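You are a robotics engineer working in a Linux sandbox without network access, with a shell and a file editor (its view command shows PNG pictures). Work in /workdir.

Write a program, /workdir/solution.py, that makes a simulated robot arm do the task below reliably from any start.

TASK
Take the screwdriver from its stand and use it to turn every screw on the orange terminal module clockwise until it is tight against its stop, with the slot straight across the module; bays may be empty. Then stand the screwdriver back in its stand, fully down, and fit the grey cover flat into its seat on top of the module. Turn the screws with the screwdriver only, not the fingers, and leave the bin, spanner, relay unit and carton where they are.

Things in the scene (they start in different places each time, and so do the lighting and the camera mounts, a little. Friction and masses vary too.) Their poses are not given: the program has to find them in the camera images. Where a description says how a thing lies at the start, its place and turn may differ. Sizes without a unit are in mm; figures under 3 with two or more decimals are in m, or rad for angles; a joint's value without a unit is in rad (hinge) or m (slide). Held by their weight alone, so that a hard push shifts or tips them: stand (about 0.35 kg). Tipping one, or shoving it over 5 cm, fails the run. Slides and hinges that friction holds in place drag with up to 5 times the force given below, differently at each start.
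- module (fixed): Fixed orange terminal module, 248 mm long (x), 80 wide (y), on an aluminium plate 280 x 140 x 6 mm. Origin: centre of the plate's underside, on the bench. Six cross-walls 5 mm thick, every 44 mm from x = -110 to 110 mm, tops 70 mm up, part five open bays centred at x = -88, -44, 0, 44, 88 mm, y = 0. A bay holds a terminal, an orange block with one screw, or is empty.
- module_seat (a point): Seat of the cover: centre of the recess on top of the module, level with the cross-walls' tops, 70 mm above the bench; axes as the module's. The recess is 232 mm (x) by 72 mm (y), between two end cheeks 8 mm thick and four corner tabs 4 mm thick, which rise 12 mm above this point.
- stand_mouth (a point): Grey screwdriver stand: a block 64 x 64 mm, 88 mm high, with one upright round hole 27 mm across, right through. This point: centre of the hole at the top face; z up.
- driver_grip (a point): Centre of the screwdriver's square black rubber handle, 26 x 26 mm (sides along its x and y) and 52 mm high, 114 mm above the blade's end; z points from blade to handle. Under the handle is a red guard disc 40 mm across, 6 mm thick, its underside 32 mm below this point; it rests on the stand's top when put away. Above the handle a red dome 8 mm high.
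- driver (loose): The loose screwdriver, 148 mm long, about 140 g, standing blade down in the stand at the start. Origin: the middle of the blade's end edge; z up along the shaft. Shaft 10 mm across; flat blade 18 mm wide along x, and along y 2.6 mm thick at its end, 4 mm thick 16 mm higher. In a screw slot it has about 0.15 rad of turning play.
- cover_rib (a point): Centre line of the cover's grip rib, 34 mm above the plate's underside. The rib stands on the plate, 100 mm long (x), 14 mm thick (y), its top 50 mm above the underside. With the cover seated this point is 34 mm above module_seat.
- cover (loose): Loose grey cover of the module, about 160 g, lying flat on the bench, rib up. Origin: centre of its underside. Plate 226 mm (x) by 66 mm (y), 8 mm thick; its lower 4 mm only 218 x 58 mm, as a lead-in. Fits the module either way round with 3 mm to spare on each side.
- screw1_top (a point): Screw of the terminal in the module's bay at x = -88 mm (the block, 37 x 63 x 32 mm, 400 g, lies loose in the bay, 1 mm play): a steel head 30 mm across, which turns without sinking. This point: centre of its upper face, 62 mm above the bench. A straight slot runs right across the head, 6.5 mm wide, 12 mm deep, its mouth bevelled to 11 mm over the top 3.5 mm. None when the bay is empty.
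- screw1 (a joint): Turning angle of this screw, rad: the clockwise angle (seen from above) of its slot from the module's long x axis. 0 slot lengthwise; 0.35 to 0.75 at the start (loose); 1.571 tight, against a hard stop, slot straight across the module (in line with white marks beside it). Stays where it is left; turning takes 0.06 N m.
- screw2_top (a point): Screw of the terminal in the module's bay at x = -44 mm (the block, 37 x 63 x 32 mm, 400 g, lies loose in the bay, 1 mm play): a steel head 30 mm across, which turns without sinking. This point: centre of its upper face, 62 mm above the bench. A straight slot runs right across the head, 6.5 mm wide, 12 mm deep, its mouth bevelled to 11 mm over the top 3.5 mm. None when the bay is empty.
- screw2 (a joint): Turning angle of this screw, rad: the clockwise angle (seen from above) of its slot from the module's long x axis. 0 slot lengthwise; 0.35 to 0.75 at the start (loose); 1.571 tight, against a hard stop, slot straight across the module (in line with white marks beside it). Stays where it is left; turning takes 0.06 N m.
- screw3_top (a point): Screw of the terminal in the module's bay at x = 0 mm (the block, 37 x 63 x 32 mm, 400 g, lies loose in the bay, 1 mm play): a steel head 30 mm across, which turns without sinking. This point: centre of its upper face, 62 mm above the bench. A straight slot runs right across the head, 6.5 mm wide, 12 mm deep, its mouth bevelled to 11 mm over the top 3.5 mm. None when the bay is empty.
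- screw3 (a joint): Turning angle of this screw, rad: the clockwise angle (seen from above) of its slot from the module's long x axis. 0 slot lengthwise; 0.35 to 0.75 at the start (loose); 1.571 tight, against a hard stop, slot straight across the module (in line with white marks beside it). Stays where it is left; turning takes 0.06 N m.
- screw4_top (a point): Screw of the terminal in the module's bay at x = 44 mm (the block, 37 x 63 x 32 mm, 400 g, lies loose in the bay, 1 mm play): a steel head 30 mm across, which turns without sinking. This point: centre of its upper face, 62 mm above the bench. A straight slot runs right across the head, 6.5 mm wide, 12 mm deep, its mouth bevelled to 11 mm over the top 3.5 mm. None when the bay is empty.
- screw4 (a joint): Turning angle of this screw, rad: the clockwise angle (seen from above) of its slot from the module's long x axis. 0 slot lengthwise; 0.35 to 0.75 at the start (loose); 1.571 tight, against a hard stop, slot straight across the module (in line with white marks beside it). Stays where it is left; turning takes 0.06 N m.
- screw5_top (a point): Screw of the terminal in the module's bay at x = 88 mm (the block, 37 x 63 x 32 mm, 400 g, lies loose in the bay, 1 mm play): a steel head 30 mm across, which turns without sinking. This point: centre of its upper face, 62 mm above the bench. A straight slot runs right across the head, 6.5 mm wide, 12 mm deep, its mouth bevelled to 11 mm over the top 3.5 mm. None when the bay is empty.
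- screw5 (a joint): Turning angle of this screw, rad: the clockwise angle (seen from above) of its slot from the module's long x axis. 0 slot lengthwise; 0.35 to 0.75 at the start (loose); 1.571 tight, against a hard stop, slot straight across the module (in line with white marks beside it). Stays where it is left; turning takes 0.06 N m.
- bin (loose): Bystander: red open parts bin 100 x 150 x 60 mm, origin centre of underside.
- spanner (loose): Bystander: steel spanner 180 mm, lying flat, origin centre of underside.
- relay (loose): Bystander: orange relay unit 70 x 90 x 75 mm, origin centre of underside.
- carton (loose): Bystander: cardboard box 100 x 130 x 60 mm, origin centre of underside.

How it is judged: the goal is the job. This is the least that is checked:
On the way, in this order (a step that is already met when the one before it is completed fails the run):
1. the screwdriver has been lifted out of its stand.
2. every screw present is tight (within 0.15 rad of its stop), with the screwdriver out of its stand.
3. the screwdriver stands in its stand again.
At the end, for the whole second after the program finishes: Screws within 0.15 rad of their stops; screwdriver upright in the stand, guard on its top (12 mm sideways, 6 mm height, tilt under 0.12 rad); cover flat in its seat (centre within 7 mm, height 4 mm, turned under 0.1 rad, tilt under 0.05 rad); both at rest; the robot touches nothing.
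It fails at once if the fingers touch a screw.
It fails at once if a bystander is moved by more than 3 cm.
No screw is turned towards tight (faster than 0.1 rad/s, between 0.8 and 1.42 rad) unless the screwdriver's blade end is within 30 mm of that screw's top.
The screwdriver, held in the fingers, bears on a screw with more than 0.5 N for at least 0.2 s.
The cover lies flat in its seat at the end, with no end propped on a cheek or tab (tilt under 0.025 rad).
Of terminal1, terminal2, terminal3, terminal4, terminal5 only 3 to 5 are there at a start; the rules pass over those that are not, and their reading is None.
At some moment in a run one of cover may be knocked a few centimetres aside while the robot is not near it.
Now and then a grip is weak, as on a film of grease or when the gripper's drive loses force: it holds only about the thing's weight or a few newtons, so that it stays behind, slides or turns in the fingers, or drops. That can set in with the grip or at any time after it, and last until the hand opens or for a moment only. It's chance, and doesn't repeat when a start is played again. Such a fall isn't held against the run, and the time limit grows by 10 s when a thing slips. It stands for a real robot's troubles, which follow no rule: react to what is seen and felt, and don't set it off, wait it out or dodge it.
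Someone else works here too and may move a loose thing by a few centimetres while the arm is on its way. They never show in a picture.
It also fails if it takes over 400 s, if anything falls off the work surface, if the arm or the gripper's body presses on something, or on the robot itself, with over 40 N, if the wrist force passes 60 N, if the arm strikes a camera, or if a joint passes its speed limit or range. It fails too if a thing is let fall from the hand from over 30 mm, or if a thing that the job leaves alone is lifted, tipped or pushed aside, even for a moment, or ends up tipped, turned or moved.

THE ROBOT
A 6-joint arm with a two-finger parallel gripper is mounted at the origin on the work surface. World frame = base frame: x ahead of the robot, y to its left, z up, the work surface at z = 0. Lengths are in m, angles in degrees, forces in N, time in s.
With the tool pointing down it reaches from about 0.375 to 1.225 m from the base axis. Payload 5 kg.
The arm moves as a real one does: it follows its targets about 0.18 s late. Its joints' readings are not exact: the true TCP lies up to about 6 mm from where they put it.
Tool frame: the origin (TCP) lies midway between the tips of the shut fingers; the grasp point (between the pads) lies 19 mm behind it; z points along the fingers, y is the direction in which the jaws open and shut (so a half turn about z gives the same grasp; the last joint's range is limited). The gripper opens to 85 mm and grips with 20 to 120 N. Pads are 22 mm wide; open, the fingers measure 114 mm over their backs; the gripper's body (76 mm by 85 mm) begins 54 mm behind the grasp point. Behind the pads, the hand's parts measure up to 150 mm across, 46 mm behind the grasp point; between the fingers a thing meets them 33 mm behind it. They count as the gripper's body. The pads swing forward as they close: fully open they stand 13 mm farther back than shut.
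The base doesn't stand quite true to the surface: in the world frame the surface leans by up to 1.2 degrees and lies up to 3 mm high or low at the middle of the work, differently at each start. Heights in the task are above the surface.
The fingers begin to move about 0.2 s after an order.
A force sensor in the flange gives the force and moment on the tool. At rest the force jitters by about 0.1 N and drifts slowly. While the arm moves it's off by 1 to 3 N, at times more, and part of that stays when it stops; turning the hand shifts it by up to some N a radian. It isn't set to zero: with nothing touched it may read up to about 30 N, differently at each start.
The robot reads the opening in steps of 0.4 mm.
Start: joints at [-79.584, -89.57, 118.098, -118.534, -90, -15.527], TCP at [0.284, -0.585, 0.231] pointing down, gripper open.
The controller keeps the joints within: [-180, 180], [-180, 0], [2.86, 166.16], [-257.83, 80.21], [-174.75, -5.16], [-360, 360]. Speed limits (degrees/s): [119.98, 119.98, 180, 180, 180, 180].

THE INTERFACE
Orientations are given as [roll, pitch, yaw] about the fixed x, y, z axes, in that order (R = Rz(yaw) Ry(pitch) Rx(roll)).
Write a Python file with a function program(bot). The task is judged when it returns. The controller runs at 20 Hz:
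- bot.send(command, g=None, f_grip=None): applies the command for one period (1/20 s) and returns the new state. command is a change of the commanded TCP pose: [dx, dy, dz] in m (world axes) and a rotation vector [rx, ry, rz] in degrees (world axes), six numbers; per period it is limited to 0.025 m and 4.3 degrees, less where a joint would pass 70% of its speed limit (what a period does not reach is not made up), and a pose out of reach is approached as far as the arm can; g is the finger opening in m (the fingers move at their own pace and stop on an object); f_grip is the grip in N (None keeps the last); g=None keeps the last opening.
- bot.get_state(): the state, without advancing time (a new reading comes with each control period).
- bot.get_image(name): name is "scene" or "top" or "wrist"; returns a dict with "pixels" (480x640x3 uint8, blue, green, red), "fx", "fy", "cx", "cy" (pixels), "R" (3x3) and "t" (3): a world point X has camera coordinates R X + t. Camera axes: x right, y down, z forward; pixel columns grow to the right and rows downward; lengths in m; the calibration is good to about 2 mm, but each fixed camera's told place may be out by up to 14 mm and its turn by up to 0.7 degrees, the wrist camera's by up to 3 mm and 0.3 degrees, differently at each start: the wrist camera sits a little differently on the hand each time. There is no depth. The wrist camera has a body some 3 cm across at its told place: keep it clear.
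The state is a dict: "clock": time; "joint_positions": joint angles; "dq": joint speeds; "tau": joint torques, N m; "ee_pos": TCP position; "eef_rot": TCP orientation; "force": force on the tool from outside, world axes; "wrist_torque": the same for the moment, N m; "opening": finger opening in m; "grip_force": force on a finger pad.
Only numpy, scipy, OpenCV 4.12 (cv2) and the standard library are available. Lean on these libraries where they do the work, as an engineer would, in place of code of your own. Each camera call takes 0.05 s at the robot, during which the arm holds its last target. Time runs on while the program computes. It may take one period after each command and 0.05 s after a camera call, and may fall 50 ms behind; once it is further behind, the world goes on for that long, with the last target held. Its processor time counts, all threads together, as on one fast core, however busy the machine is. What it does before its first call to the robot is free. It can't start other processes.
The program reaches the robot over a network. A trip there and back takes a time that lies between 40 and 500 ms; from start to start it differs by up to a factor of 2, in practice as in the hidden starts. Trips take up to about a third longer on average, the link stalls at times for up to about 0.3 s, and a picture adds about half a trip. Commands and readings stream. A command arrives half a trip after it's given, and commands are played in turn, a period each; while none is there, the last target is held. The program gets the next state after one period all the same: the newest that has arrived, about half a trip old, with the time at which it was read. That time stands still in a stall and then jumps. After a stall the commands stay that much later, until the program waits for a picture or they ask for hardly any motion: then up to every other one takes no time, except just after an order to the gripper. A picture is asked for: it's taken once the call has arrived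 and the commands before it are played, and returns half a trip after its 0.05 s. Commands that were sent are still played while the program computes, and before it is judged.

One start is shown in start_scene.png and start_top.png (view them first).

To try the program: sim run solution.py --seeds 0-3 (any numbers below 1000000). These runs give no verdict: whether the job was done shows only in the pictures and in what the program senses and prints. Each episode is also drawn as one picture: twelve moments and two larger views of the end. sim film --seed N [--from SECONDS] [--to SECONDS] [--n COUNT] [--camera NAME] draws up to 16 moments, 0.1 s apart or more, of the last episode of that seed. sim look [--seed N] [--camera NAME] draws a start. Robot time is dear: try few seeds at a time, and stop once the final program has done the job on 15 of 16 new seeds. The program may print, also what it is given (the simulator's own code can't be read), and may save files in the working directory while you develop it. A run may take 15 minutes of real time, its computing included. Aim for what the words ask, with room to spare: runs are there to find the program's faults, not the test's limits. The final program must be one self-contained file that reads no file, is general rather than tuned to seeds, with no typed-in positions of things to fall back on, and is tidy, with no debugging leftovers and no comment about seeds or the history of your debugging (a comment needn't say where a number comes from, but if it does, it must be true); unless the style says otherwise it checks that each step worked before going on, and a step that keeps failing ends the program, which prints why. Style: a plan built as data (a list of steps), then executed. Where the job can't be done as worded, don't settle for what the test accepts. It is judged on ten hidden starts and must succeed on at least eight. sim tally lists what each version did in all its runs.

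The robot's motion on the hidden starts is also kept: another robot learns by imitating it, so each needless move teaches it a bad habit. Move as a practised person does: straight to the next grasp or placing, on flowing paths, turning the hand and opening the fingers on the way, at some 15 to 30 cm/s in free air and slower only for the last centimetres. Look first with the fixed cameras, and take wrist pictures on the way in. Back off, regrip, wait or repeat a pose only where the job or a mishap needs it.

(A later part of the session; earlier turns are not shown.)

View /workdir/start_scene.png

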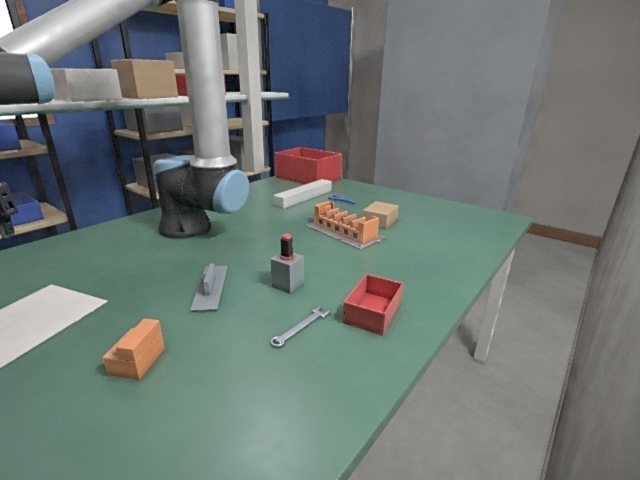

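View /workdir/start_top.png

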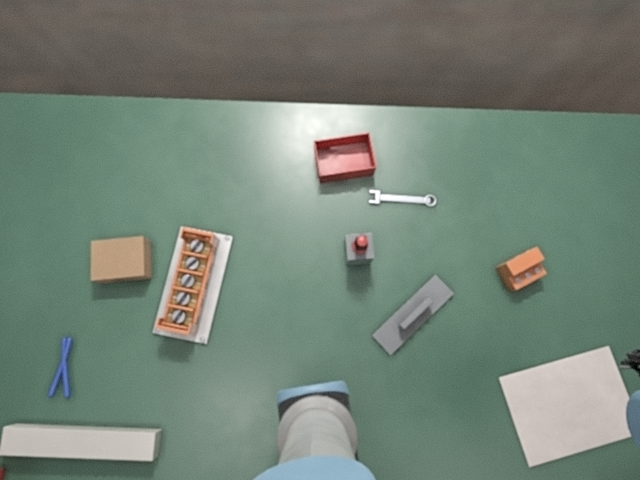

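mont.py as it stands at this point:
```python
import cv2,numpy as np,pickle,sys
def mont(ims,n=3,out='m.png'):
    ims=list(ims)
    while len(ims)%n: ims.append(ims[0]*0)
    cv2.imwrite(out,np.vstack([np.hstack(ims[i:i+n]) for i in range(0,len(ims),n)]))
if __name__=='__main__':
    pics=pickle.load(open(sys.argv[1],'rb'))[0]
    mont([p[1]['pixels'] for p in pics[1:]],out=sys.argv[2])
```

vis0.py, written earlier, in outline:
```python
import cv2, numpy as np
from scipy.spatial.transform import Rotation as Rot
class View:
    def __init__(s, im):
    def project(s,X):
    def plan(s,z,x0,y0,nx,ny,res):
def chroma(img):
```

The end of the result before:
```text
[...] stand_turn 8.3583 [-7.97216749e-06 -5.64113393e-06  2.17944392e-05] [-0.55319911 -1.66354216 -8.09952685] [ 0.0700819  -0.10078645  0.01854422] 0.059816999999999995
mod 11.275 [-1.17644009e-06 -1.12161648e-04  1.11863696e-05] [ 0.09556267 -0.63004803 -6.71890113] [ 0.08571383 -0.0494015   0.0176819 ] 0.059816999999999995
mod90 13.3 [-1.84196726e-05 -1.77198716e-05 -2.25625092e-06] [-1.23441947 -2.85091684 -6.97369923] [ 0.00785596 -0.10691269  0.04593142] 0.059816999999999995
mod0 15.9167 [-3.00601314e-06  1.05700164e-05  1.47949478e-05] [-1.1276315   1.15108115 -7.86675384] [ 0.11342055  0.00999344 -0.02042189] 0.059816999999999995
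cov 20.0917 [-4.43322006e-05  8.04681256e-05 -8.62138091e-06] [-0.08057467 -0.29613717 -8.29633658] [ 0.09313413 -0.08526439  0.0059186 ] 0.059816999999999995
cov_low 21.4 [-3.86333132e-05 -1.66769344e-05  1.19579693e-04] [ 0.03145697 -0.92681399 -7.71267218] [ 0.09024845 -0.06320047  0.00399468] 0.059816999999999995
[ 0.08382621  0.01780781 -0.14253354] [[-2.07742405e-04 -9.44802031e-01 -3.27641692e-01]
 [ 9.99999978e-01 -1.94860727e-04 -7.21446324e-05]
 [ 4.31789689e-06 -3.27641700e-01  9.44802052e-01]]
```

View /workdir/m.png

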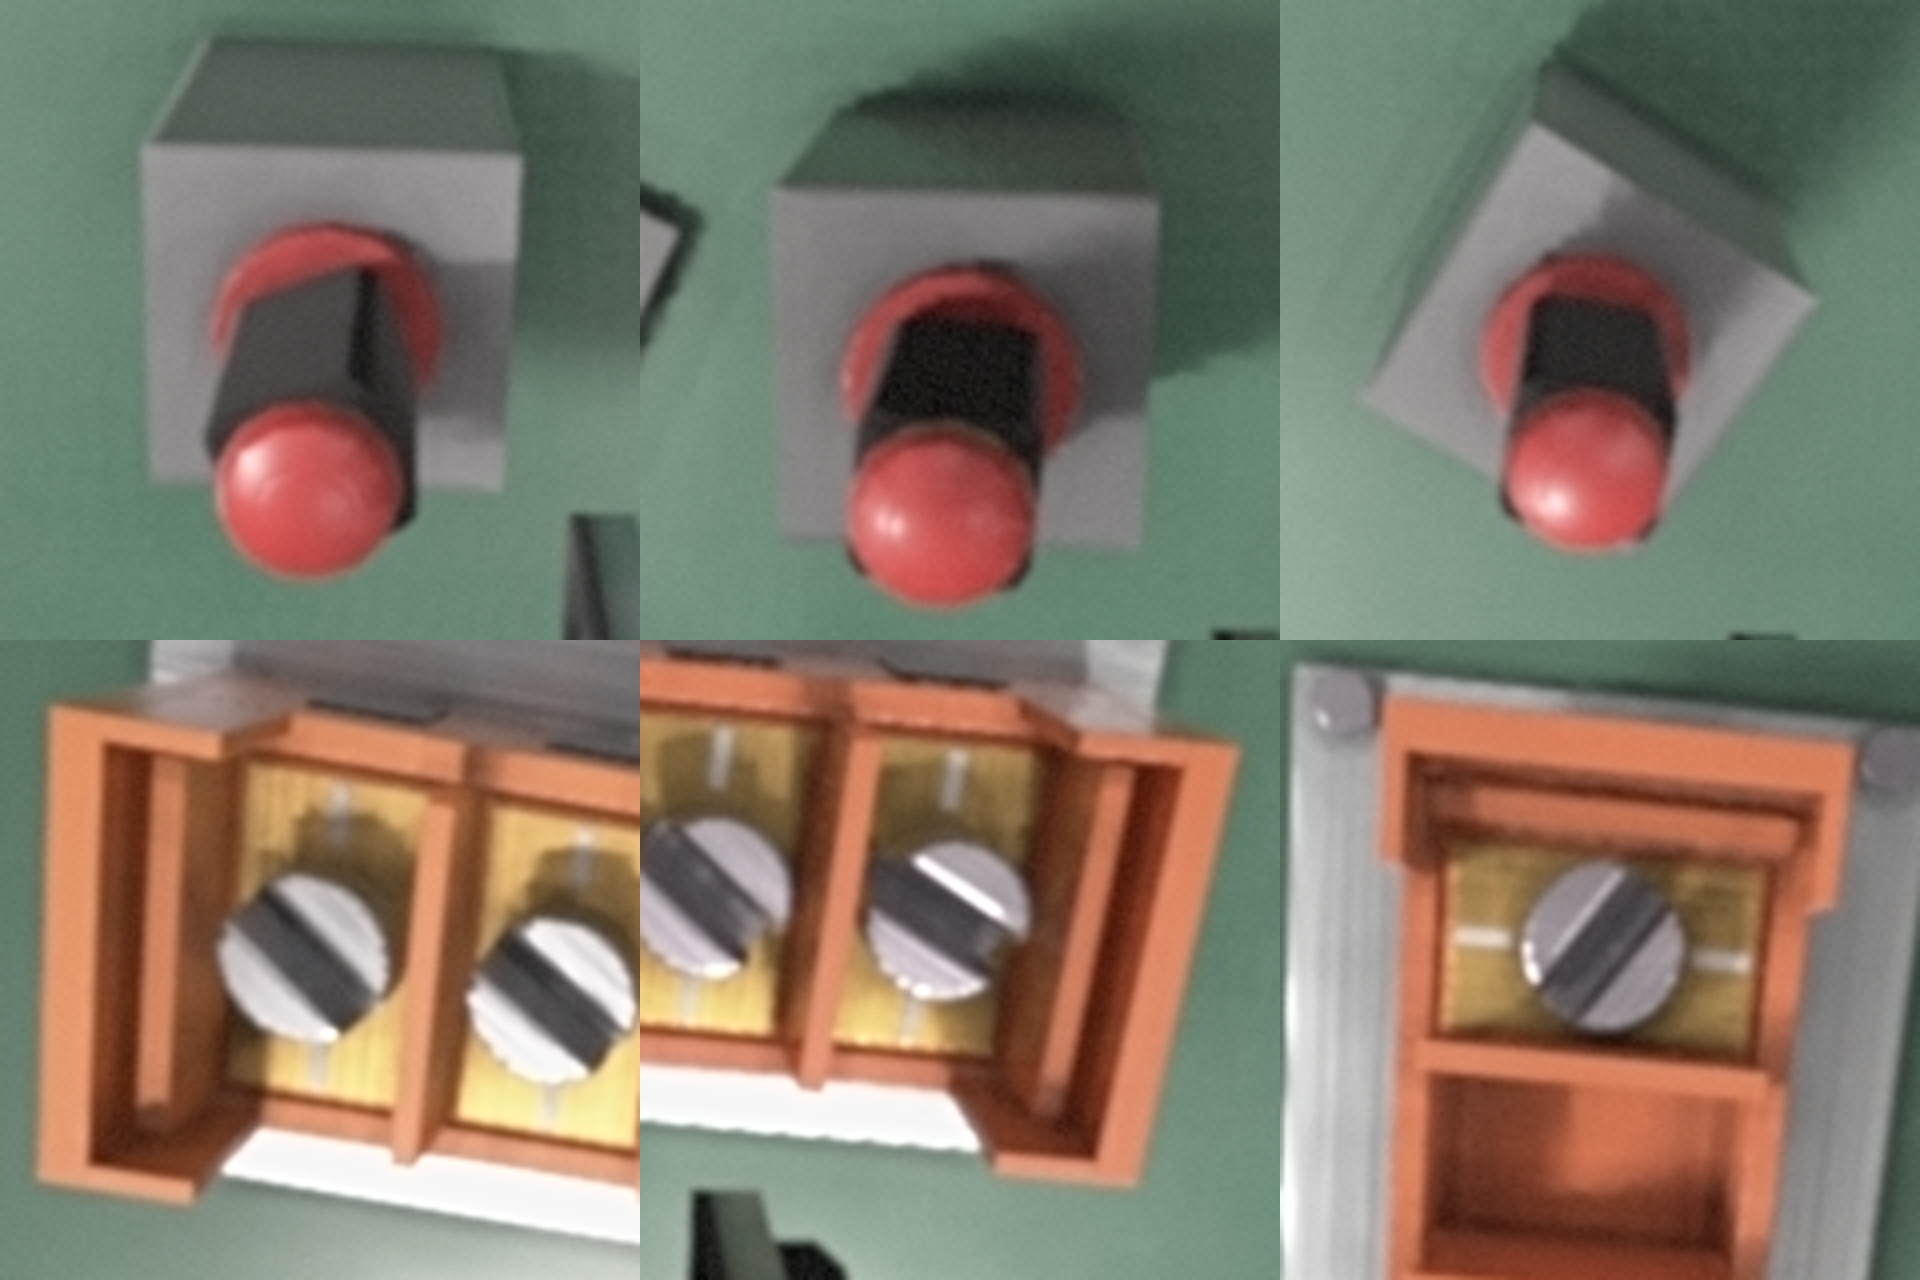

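```bash
cd /workdir; cat > vis.py <<'E'
import cv2
import numpy as np
from scipy.spatial.transform import Rotation

MM = 1e-3

def pose(p=(0, 0, 0), yaw=0.0, rotvec=None):
    T = np.eye(4)
    T[:3, :3] = Rotation.from_rotvec((0, 0, yaw) if rotvec is None else rotvec).as_matrix()
    T[:3, 3] = p
    return T

inv = np.linalg.inv

def apply(T, X):
    return np.asarray(X) @ T[:3, :3].T + T[:3, 3]

def yaw_of(T):
    return np.arctan2(T[1, 0], T[0, 0])

def wrap(a, period=2 * np.pi):
    return (a + period / 2) % period - period / 2

def line(a, b, step=4.0):
    a, b = np.array(a, float), np.array(b, float)
    length = np.linalg.norm(b - a)
    n = max(2, int(length / step))
    u = (np.arange(n)[:, None] + 0.5) / n
    return np.hstack([(a + u * (b - a)) * MM, np.tile((b - a) / length, (n, 1))])

def outline(hx, hy, z, step=4.0):
    c = [(hx, hy, z), (-hx, hy, z), (-hx, -hy, z), (hx, -hy, z)]
    return np.vstack([line(c[i - 1], c[i], step) for i in range(4)])

def circle(r, z, n=32, x=0.0):
    a = (np.arange(n) + 0.5) * 2 * np.pi / n
    c, s, o = np.cos(a), np.sin(a), np.zeros(n)
    return np.column_stack([(x + r * c) * MM, r * s * MM, o + z * MM, -s, c, o])

def box(x, y, z):
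    return np.sort(np.array([x, y, z], float), axis=1).T * MM

def hidden(X, eye, boxes, margin=-0.2 * MM):
    d = (eye - X)[:, None, :] + 1e-12
    a = (boxes[None, :, 0] - margin - X[:, None]) / d
    b = (boxes[None, :, 1] + margin - X[:, None]) / d
    near, far = np.minimum(a, b).max(2), np.maximum(a, b).min(2)
    return ((near < far) & (far > 0) & (near < 1)).any(1)

class Model:
    def __init__(self, edges, boxes):
        self.edges, self.boxes = np.vstack(edges), np.array(boxes).reshape(-1, 2, 3)

BAYS = (-88, -44, 0, 44, 88)
def module_model():
    edges = [outline(140, 70, 6, 6)]
    boxes = [box((-140, 140), (-70, 70), (0, 6)), box((-124, 124), (-40, 40), (0, 40))]
    for x in range(-110, 111, 44):
        boxes.append(box((x - 2.5, x + 2.5), (-36, 36), (0, 70)))
        edges += [line((x + s, -30, 70), (x + s, 30, 70), 6) for s in (-2.5, 2.5)]
    for s in (-1, 1):
        boxes.append(box((116 * s, 124 * s), (-40, 40), (0, 82)))
        edges += [line((124 * s, -40, 82), (124 * s, 40, 82), 3), line((116 * s, -36, 82), (116 * s, 36, 82), 3)]
        for t in (-1, 1):
            boxes.append(box((100 * s, 124 * s), (36 * t, 40 * t), (0, 82)))
            edges += [line((102 * s, 40 * t, 82), (124 * s, 40 * t, 82), 2.5), line((102 * s, 36 * t, 82), (116 * s, 36 * t, 82), 2.5)]
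    return Model(edges, boxes)
MODULE = module_model()
HANDLE = box((-13, 13), (-13, 13), (88, 140))
STAND = Model([outline(32, 32, 88, 3)], [box((-32, 32), (-32, 32), (0, 88))])
COVER = Model([outline(113, 33, 8), outline(50, 7, 50)], [box((-113, 113), (-33, 33), (4, 8)), box((-50, 50), (-7, 7), (8, 50))])
STANDING = Model([circle(20, 88, 40), outline(13, 13, 88, 2), circle(13, 140, 32)]+[line((13*a,13*b,90),(13*a,13*b,138),4) for a in (-1,1) for b in (-1,1)], [HANDLE])

class View:
    def __init__(self, image):
        self.pixels = image["pixels"]
        self.K = np.array([[image["fx"], 0, image["cx"]], [0, image["fy"], image["cy"]], [0, 0, 1.0]])
        self.E = np.eye(4)
        self.E[:3, :3], self.E[:3, 3] = image["R"], image["t"]
        self.smooth = cv2.GaussianBlur(self.pixels.astype(np.float32), (0, 0), 0.7)
        self.screens = []
        self.field = None

    def project(self, X, T=np.eye(4)):
        p = apply(self.E @ T, X) @ self.K.T
        return p[..., :2] / p[..., 2:]

    def sample(self, uv):
        uv = uv.astype(np.float32)
        return cv2.remap(self.smooth, uv[..., 0], uv[..., 1], cv2.INTER_CUBIC, borderMode=cv2.BORDER_REPLICATE)

    def visible(self, X, T, boxes):
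        uv = self.project(X, T)
        ok = (uv > 4).all(1) & (uv < np.array(self.pixels.shape[1::-1]) - 5).all(1)
        if len(boxes):
            ok &= ~hidden(X, inv(self.E @ T)[:3, 3], boxes)
        for S, b in self.screens:
            ok &= ~hidden(apply(inv(S) @ T, X), inv(self.E @ S)[:3, 3], b, 1.5 * MM)
        return ok

    def edges(self, model, T):
        e = model.edges[self.visible(model.edges[:, :3], T, model.boxes)]
        uv = self.project(e[:, :3], T)
        t = self.project(e[:, :3] + 1e-4 * e[:, 3:], T) - uv
        return e[:, :3], uv, t[:, ::-1] * (1, -1) / np.linalg.norm(t, axis=1, keepdims=True)

    def directions(self):
        if self.field is None:
            gx, gy = (cv2.Sobel(self.smooth, cv2.CV_32F, *d, scale=1 / 8) for d in ((1, 0), (0, 1)))
            xx, yy, xy = (cv2.transform(a * b, np.ones((1, 3))) for a, b in ((gx, gx), (gy, gy), (gx, gy)))
            self.field = cv2.GaussianBlur(cv2.merge([xx - yy, 2 * xy]) / (xx + yy + 60)[..., None], (0, 0), 1.2)
        return self.field

    def search(self, model, T, reach, turns, step=2.5 * MM):
        g = np.arange(-int(reach / step), int(reach / step) + 1) * step
        shifts = np.stack(np.meshgrid(g, g, [0.0]), -1).reshape(-1, 3)
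        best = (-np.inf, T)
        for turn in turns:
            U = T @ pose(yaw=turn)
            X, _, n = self.edges(model, U)
            if len(X) < 10:
                continue
            X, n = X[::len(X) // 100 + 1], n[::len(X) // 100 + 1]
            P = self.K @ (self.E @ U)[:3]
            a, b = (X @ P[:, :3].T + P[:, 3]).astype(np.float32), (shifts @ P[:, :3].T).astype(np.float32)
            u, v, w = (b[:, k, None] + a[None, :, k] for k in range(3))
            f = cv2.remap(self.directions(), u / w, v / w, cv2.INTER_NEAREST)
            want = np.column_stack([n[:, 0] ** 2 - n[:, 1] ** 2, 2 * n[:, 0] * n[:, 1]]).astype(np.float32)
            score = f.reshape(len(shifts), -1) @ want.ravel() / len(X)
            k = score.argmax()
            if score[k] > best[0]:
                best = (score[k], U @ pose(shifts[k]))
        return best[1]

    def fit(self, model, T, sigma, radii=(5, 3, 2, 2), pivot=(0, 0, 0)):
        sigma = np.array(sigma, float)
        x = np.zeros(6)
        before, after = T @ pose(pivot), inv(pose(pivot))
        at = lambda x: before @ pose(x[:3], rotvec=x[3:]) @ after
        for radius in radii:
            X, uv, n = self.edges(model, at(x))
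            if len(X) < 8:
                return T, 0.0
            s = np.arange(-radius - 1, radius + 1.1, 0.5)
            profile = self.sample(uv[:, None] + s[:, None] * n[:, None])
            g = np.linalg.norm(profile[:, 2:] - profile[:, :-2], axis=2)
            peak = (g[:, 1:-1] >= g[:, :-2]) & (g[:, 1:-1] > g[:, 2:])
            rank = peak * np.sqrt(g[:, 1:-1]) * np.exp(-0.5 * (s[2:-2] / radius) ** 2)
            k, i = rank.argmax(1) + 1, np.arange(len(X))
            lo, mid, hi = g[i, k - 1], g[i, k], g[i, k + 1]
            found = peak[i, k - 1] & (mid > 5)
            offset = s[k + 1] + found * 0.25 * (hi - lo) / np.maximum(2 * mid - lo - hi, 1e-6)
            target = (uv * n).sum(1) + offset
            error = lambda x: (self.project(X, at(x)) * n).sum(1) - target
            r = error(x)
            J = np.column_stack([(error(x + 1e-5 * d) - r) / 1e-5 for d in np.eye(6)])
            dx = np.zeros(6)
            for _ in range(4):
                w = found * np.minimum(mid / 20, 1) / (1 + ((r + J @ dx) / (0.3 * radius)) ** 2)
                dx = -np.linalg.solve((J.T * w) @ J + np.diag(sigma ** -2), (J.T * w) @ r + x / sigma ** 2)
            x += dx
        self.last = (X, uv, n, r + J @ dx, found)
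        return at(x), np.mean(found & (np.abs(r + J @ dx) < 1))

def hand_boxes(opening):
    h = opening / MM / 2
    b = [box((-40, 38), (-80, 80), (-110, -62))]
    for s in (-1, 1):
        b += [box((-12, 12), (s * (h-1), s * (h + 10)), (-45, 1)), box((-20, 20), (s * (h-12), s * (h + 50)), (-70, -34))]
    return np.array(b)
E
cat > util.py <<'E'
from vis import *
from mont import mont
import pickle
def toolT(st):
    T=np.eye(4); T[:3,:3]=Rotation.from_euler('xyz',st['eef_rot'],degrees=True).as_matrix(); T[:3,3]=st['ee_pos']; return T
def show(T): return np.round(np.r_[T[:3,3]*1e3,Rotation.from_matrix(T[:3,:3]).as_euler('xyz',degrees=True)],2)
def draw(v,items,crop=None,size=640):
    pts=[v.edges(m,T)[1] for m,T in items]; a=np.vstack(pts)
    if crop is None:
        c=(a.max(0)+a.min(0))/2; s=(a.max(0)-a.min(0)).max()+30; crop=(c[0]-s/2,c[1]-s/2,s)
    x,y,s=crop; k=size/s
    im=cv2.warpAffine(v.pixels,np.array([[k,0,-x*k],[0,k,-y*k]]),(size,size),flags=cv2.INTER_CUBIC)
    for p,col in zip(pts,[(255,255,0),(0,255,255),(0,255,0),(255,0,255)]*4):
        for q in p: cv2.circle(im,tuple(np.round((q-(x,y))*k*16).astype(int)),20,col,-1,cv2.LINE_AA,4)
    return im
np.set_printoptions(suppress=True,linewidth=160,precision=4)
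E
cat > t1.py <<'E'
from util import *
import vis0,time
out=[];out2=[]
for f in ('d/p1_00.pk','d/p1_01.pk'):
    pics=pickle.load(open(f,'rb'))[0]
    mod,st,cov=vis0.coarse(vis0.View(pics[0][1]))
    for tag,im,s,_,_ in pics[1:]:
        t=time.time();v=View(im); v.screens=[(toolT(s),hand_boxes(s['opening']))]
        if tag.startswith('mod'):
            T=v.search(MODULE,pose((mod[1],mod[2],0),mod[3]),.035,np.radians([-2,0,2])); T,q=v.fit(MODULE,T,[.02,.02,.02,.03,.03,.1],pivot=(0,0,.06)); out.append(draw(v,[(MODULE,T)])); T=T@pose((0,0,.062))
        elif tag.startswith('cov'):
            T=v.search(COVER,pose((cov[1],cov[2],0),cov[3]),.05,np.radians(np.arange(-12,13,3))); T,q=v.fit(COVER,T,[.02,.02,.02,.02,.02,.1]); out2.append(draw(v,[(COVER,T)],size=480))
        else:
            T=v.search(STAND,pose((st[1],st[2],0),0),.05,np.radians(np.arange(-45,45,6))); 
            v.screens.append((T@pose((0,0,.006)),np.array([HANDLE])))
            T,q=v.fit(STAND,T,[.02,.02,.02,.01,.01,.2],pivot=(0,0,.088)); v.screens.pop()
            r=[v.fit(STANDING,T@pose((0,0,.006),a),[.003,.003,.001,.01,.01,.3],pivot=(0,0,.088)) for a in np.radians(np.arange(-45,45,15))]
            D,qq=max(r,key=lambda r:r[1]); print('   drv',show(D@pose((0,0,.082))),qq)
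            out2.append(draw(v,[(STAND,T),(STANDING,D)],size=480));T=T@pose((0,0,.088))
        print(tag,show(T),round(q,2),round(time.time()-t,3))
mont(out); mont(out2,4,'m2.png')
E
python3 t1.py
```

View /workdir/m.png

View /workdir/m2.png

```text
   drv [624.18 -91.87  81.95   0.76  -0.05  11.95] 0.7815126050420168
stand_moving [624.95 -92.37  82.1    0.11  -0.19  -2.01] 0.93 0.055
   drv [624.06 -92.01  82.2    0.82  -0.07  13.98] 0.75
stand [624.87 -92.5   82.19   0.09  -0.15  -1.94] 0.94 0.044
   drv [624.   -92.02  82.18   0.63  -0.01  13.66] 0.6701030927835051
stand_low [624.81 -92.48  82.33   0.11   0.01  -2.03] 0.97 0.042
   drv [623.27 -87.45  77.07   0.49   0.15  19.57] 0.6311475409836066
stand_turn [624.11 -88.46  77.11   0.13  -0.07  -1.86] 0.87 0.042
mod [515.09 245.71  59.09   0.85   1.09  -9.77] 0.98 0.025
mod90 [517.13 248.4   59.72   0.88   0.45  -9.82] 0.96 0.027
mod0 [515.28 243.6   58.91   0.94   0.9   -9.65] 0.99 0.025
cov [ 609.72 -310.11   -9.45   -0.38    0.07  146.52] 0.94 0.024
cov_low [ 626.14 -319.1   -10.25   -1.02    0.14  146.53] 0.86 0.023
   drv [581.31  37.3   81.56   0.6    0.35  -2.94] 0.6885245901639344
stand_moving [581.63  37.25  81.86   0.09  -0.06  -1.45] 0.85 0.041
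   drv [581.18  37.38  80.3    0.64   0.2    1.1 ] 0.7295081967213115
stand [581.26  37.24  80.25   0.09  -0.08  -1.59] 0.79 0.043
   drv [581.28  36.88  82.37   0.53   0.35   0.94] 0.6363636363636364
stand_low [581.63  37.11  82.37   0.12  -0.05  -1.59] 0.82 0.042
   drv [580.5   35.49  82.92   0.17  -0.2   16.58] 0.693069306930693
stand_turn [579.75  36.55  82.93   0.09  -0.06  -2.09] 0.83 0.044
mod [ 560.83 -205.62   50.89    1.07    0.57   -5.55] 0.97 0.026
mod90 [ 554.7  -207.35   60.25   -0.35    0.82   -5.47] 0.6 0.028
mod0 [ 566.54 -206.99   58.86    0.47    3.11   -4.98] 0.63 0.026
cov [613.48 219.29  -4.3   -0.06  -1.01  60.87] 0.85 0.024
cov_low [613.16 219.03  -3.95  -0.31  -0.88  60.86] 0.85 0.023
```

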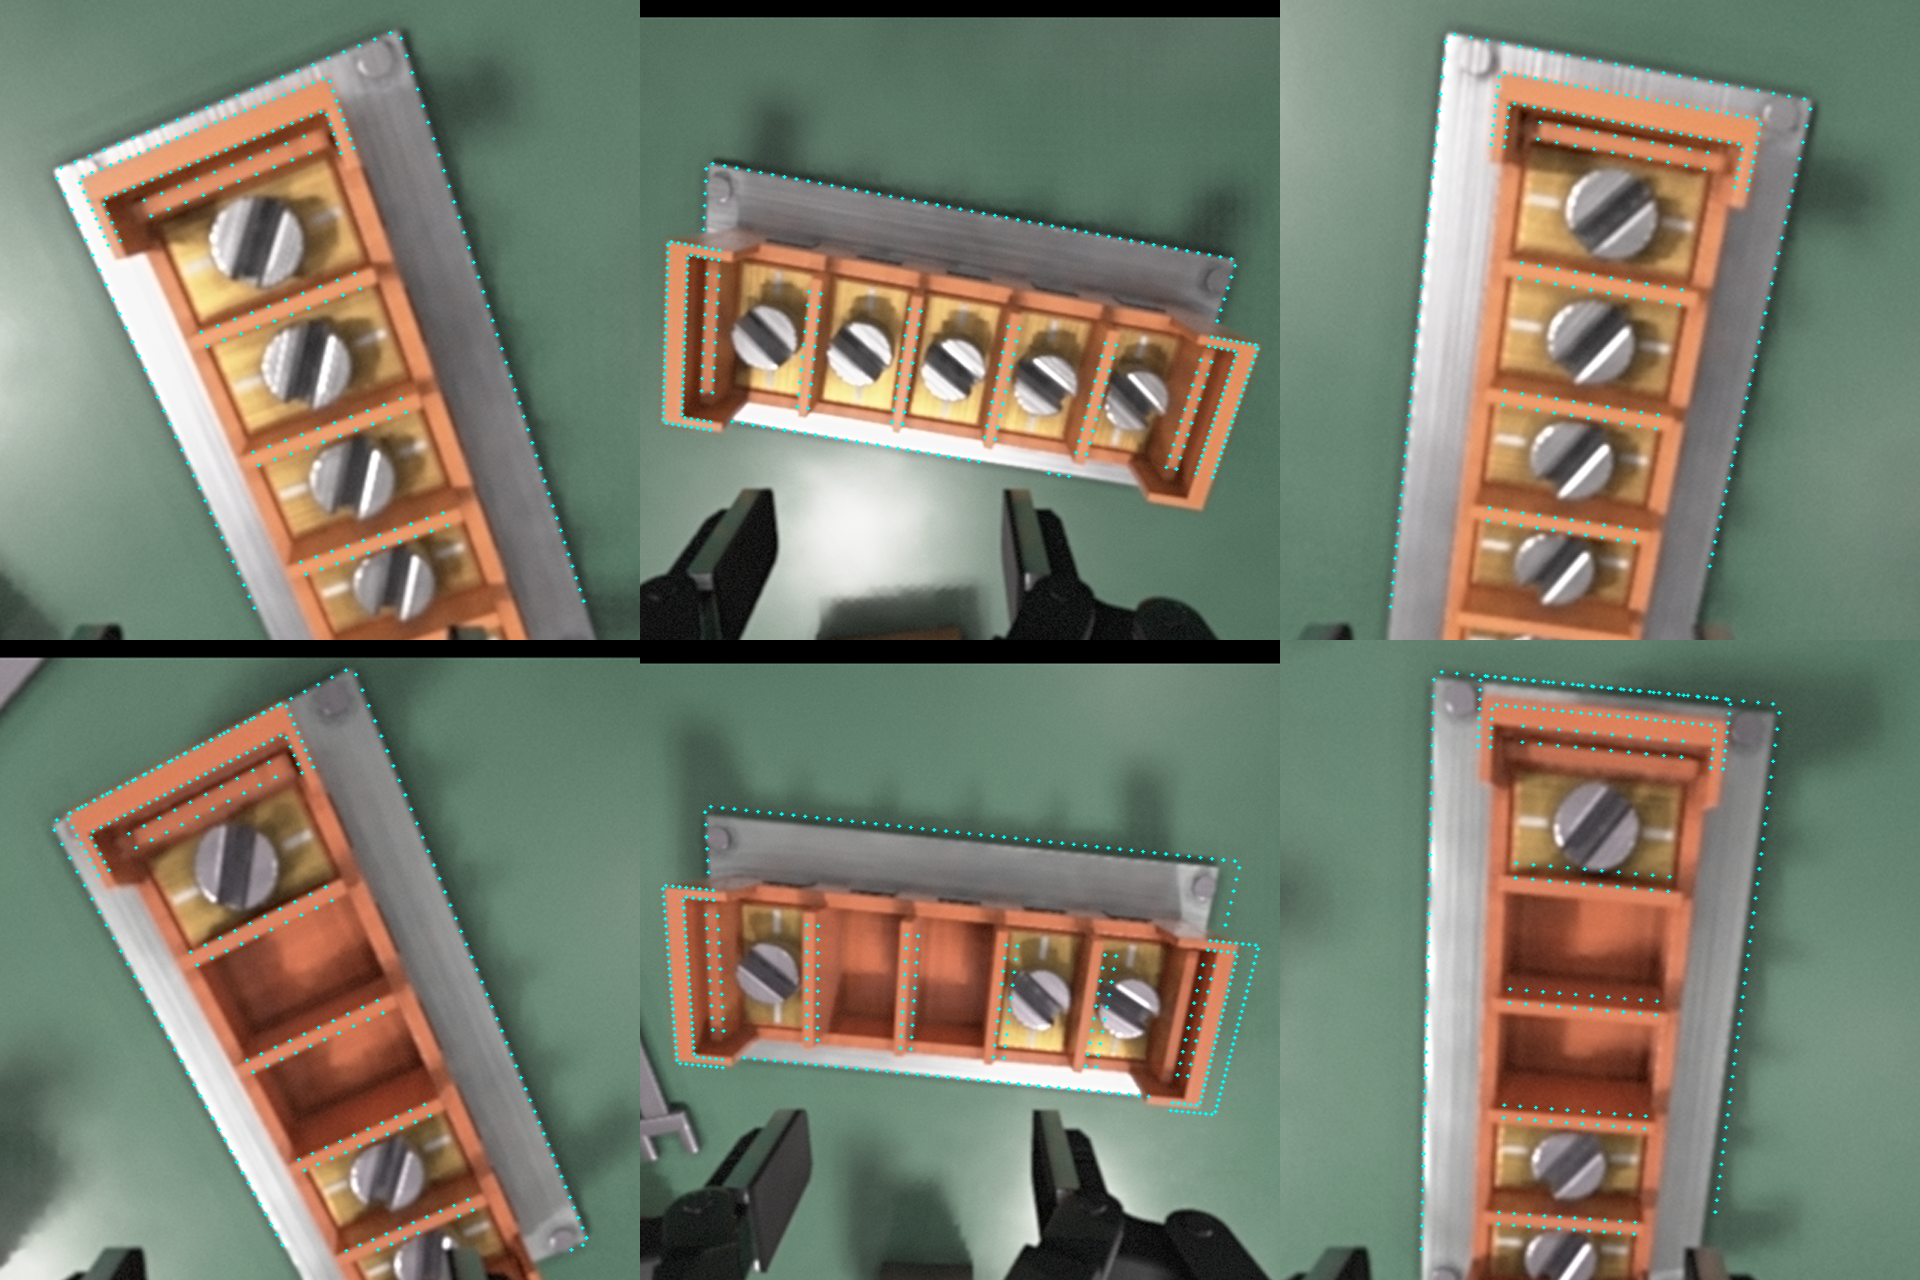

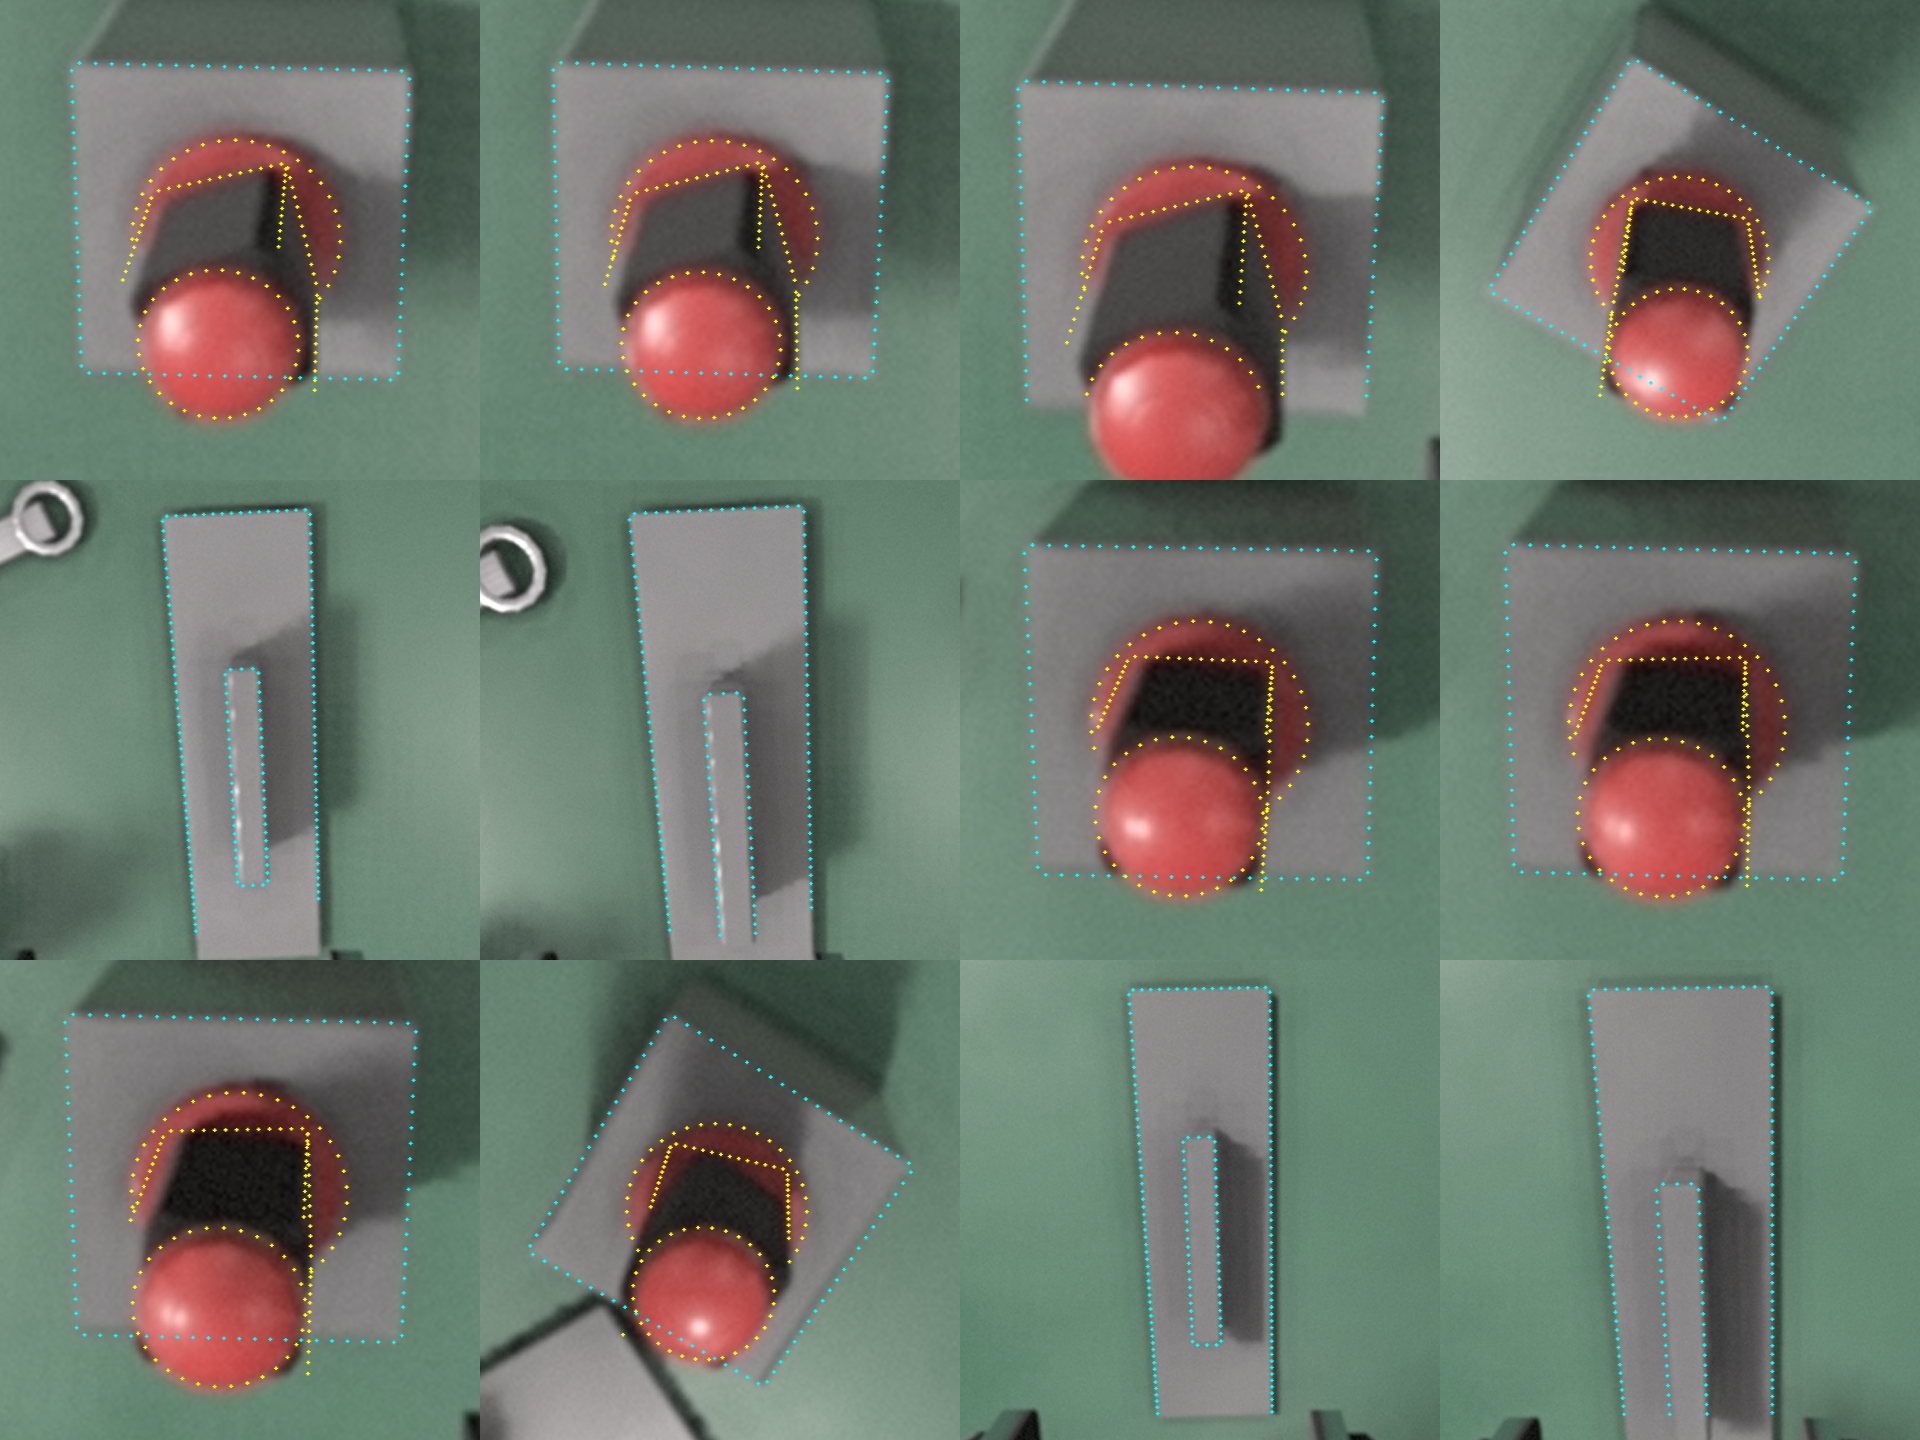

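```bash
cd /workdir; python3 - <<'E'
s=open('vis.py').read()
s=s.replace("def search(self, model, T, reach, turns, step=2.5 * MM):","def search(self, model, T, reach, turns, lifts=(0.0,), step=2.5 * MM):")
s=s.replace("np.meshgrid(g, g, [0.0]), -1).reshape(-1, 3)","np.meshgrid(g, g, lifts), -1).reshape(-1, 3)")
s=s.replace("            f = cv2.remap(self.directions(), u / w, v / w, cv2.INTER_NEAREST)","            f = cv2.remap(self.directions(), u / w, v / w, cv2.INTER_NEAREST)")
s=s.replace("b = [box((-40, 38), (-80, 80), (-110, -62))]","b = [box((-40, 38), (-80, 80), (-110, -75))]").replace("box((-20, 20), (s * (h-12), s * (h + 50)), (-70, -34))","box((-18, 18), (s * (h-4), s * (h + 50)), (-70, -40))")
s+='''
HANDLE_BOXES = np.array([box((-13, 13), (-10, 10), (88, 140)), box((-10, 10), (-13, 13), (88, 140))])
STANDING = Model([circle(20, 88, 40), circle(13, 140, 32)], [box((-11, 11), (-11, 11), (88, 139))])
def handle_turn(view, D):
    X = np.vstack([circle(r, 88, 72)[:, :3] for r in np.arange(11.5, 18.6, 1)])
    b, g, r = view.sample(view.project(X, D)[None])[0].T
    red = (r - g) / (r + g + 20)
    turns = np.radians(np.arange(-45, 45, 1.5))
    eye = inv(view.E @ D)[:3, 3]
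    score = [np.corrcoef(red, ~hidden(apply(pose(yaw=-a), X + (0, 0, 0.3 * MM)), apply(pose(yaw=-a), eye), HANDLE_BOXES))[0, 1] for a in turns]
    return turns[np.argmax(score)], max(score)
'''
open('vis.py','w').write(s)
s=open('t1.py').read()
s=s.replace("np.radians([-2,0,2]))","np.radians([-2,0,2]),np.arange(-.012,.0121,.004))")
s=s.replace("""r=[v.fit(STANDING,T@pose((0,0,.006),a),[.003,.003,.001,.01,.01,.3],pivot=(0,0,.088)) for a in np.radians(np.arange(-45,45,15))]""","""D,qq=v.fit(STANDING,T@pose((0,0,.006)),[.003,.003,.001,.01,.01,1e-4],pivot=(0,0,.088)); a,c=handle_turn(v,D); D=D@pose(yaw=a)""").replace("D,qq=max(r,key=lambda r:r[1]); ","").replace(",qq)\n",",qq,c)\n")
open('t1.py','w').write(s)
E
python3 t1.py
```

```text
   drv [624.53 -92.5   82.2    0.5   -0.28  21.99] 0.9032258064516129 0.4203921607603606
stand_moving [624.95 -92.37  82.1    0.11  -0.19  -2.01] 0.93 0.049
   drv [624.64 -92.74  82.36   0.42  -0.3   22.06] 0.7903225806451613 0.4279345137648515
stand [624.87 -92.5   82.19   0.09  -0.15  -1.94] 0.94 0.048
   drv [624.26 -92.65  82.38   0.54  -0.2   21.97] 0.7096774193548387 0.6180322995268551
stand_low [624.77 -92.45  82.     0.18  -0.14  -2.03] 0.92 0.043
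   drv [624.85 -88.96  77.42  -0.1   -0.38   8.64] 0.7666666666666667 0.36561475450025666
stand_turn [624.11 -88.46  77.11   0.13  -0.07  -1.86] 0.87 0.043
mod [515.08 245.71  58.96   0.84   1.05  -9.76] 0.98 0.038
mod90 [517.11 248.41  59.73   0.83   0.44  -9.83] 0.95 0.036
mod0 [515.27 243.56  58.88   0.94   0.9   -9.63] 1.0 0.032
cov [ 609.69 -310.1    -9.17   -0.42   -0.03  146.53] 0.95 0.026
cov_low [ 626.15 -319.08  -10.15   -1.08    0.05  146.52] 0.86 0.024
   drv [582.98  36.72  82.11   0.57  -0.68   9.04] 0.7936507936507936 0.19021673966236774
stand_moving [581.63  37.25  81.86   0.09  -0.06  -1.45] 0.85 0.043
   drv [581.28  36.98  80.28   0.77   0.26  -6.09] 0.7903225806451613 0.24980468687846133
stand [581.26  37.24  80.25   0.09  -0.08  -1.59] 0.79 0.044
   drv [581.43  36.46  82.57   0.37   0.47   5.91] 0.7049180327868853 0.42691398207167847
stand_low [581.63  37.11  82.37   0.12  -0.05  -1.59] 0.82 0.043
   drv [580.36  35.55  82.95   0.22   0.08 -12.59] 0.8333333333333334 0.30598632753725746
stand_turn [579.75  36.55  82.93   0.09  -0.06  -2.09] 0.83 0.042
mod [ 561.04 -202.81   51.34   -1.31    0.49   -5.47] 0.88 0.032
mod90 [ 559.03 -205.22   51.51    1.41    0.52   -5.39] 0.91 0.042
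mod0 [ 561.66 -205.58   50.64    1.36    0.73   -5.39] 0.97 0.043
cov [613.48 219.31  -4.41  -0.04  -1.07  60.87] 0.86 0.031
cov_low [613.17 219.04  -4.1   -0.37  -1.    60.86] 0.84 0.028
```

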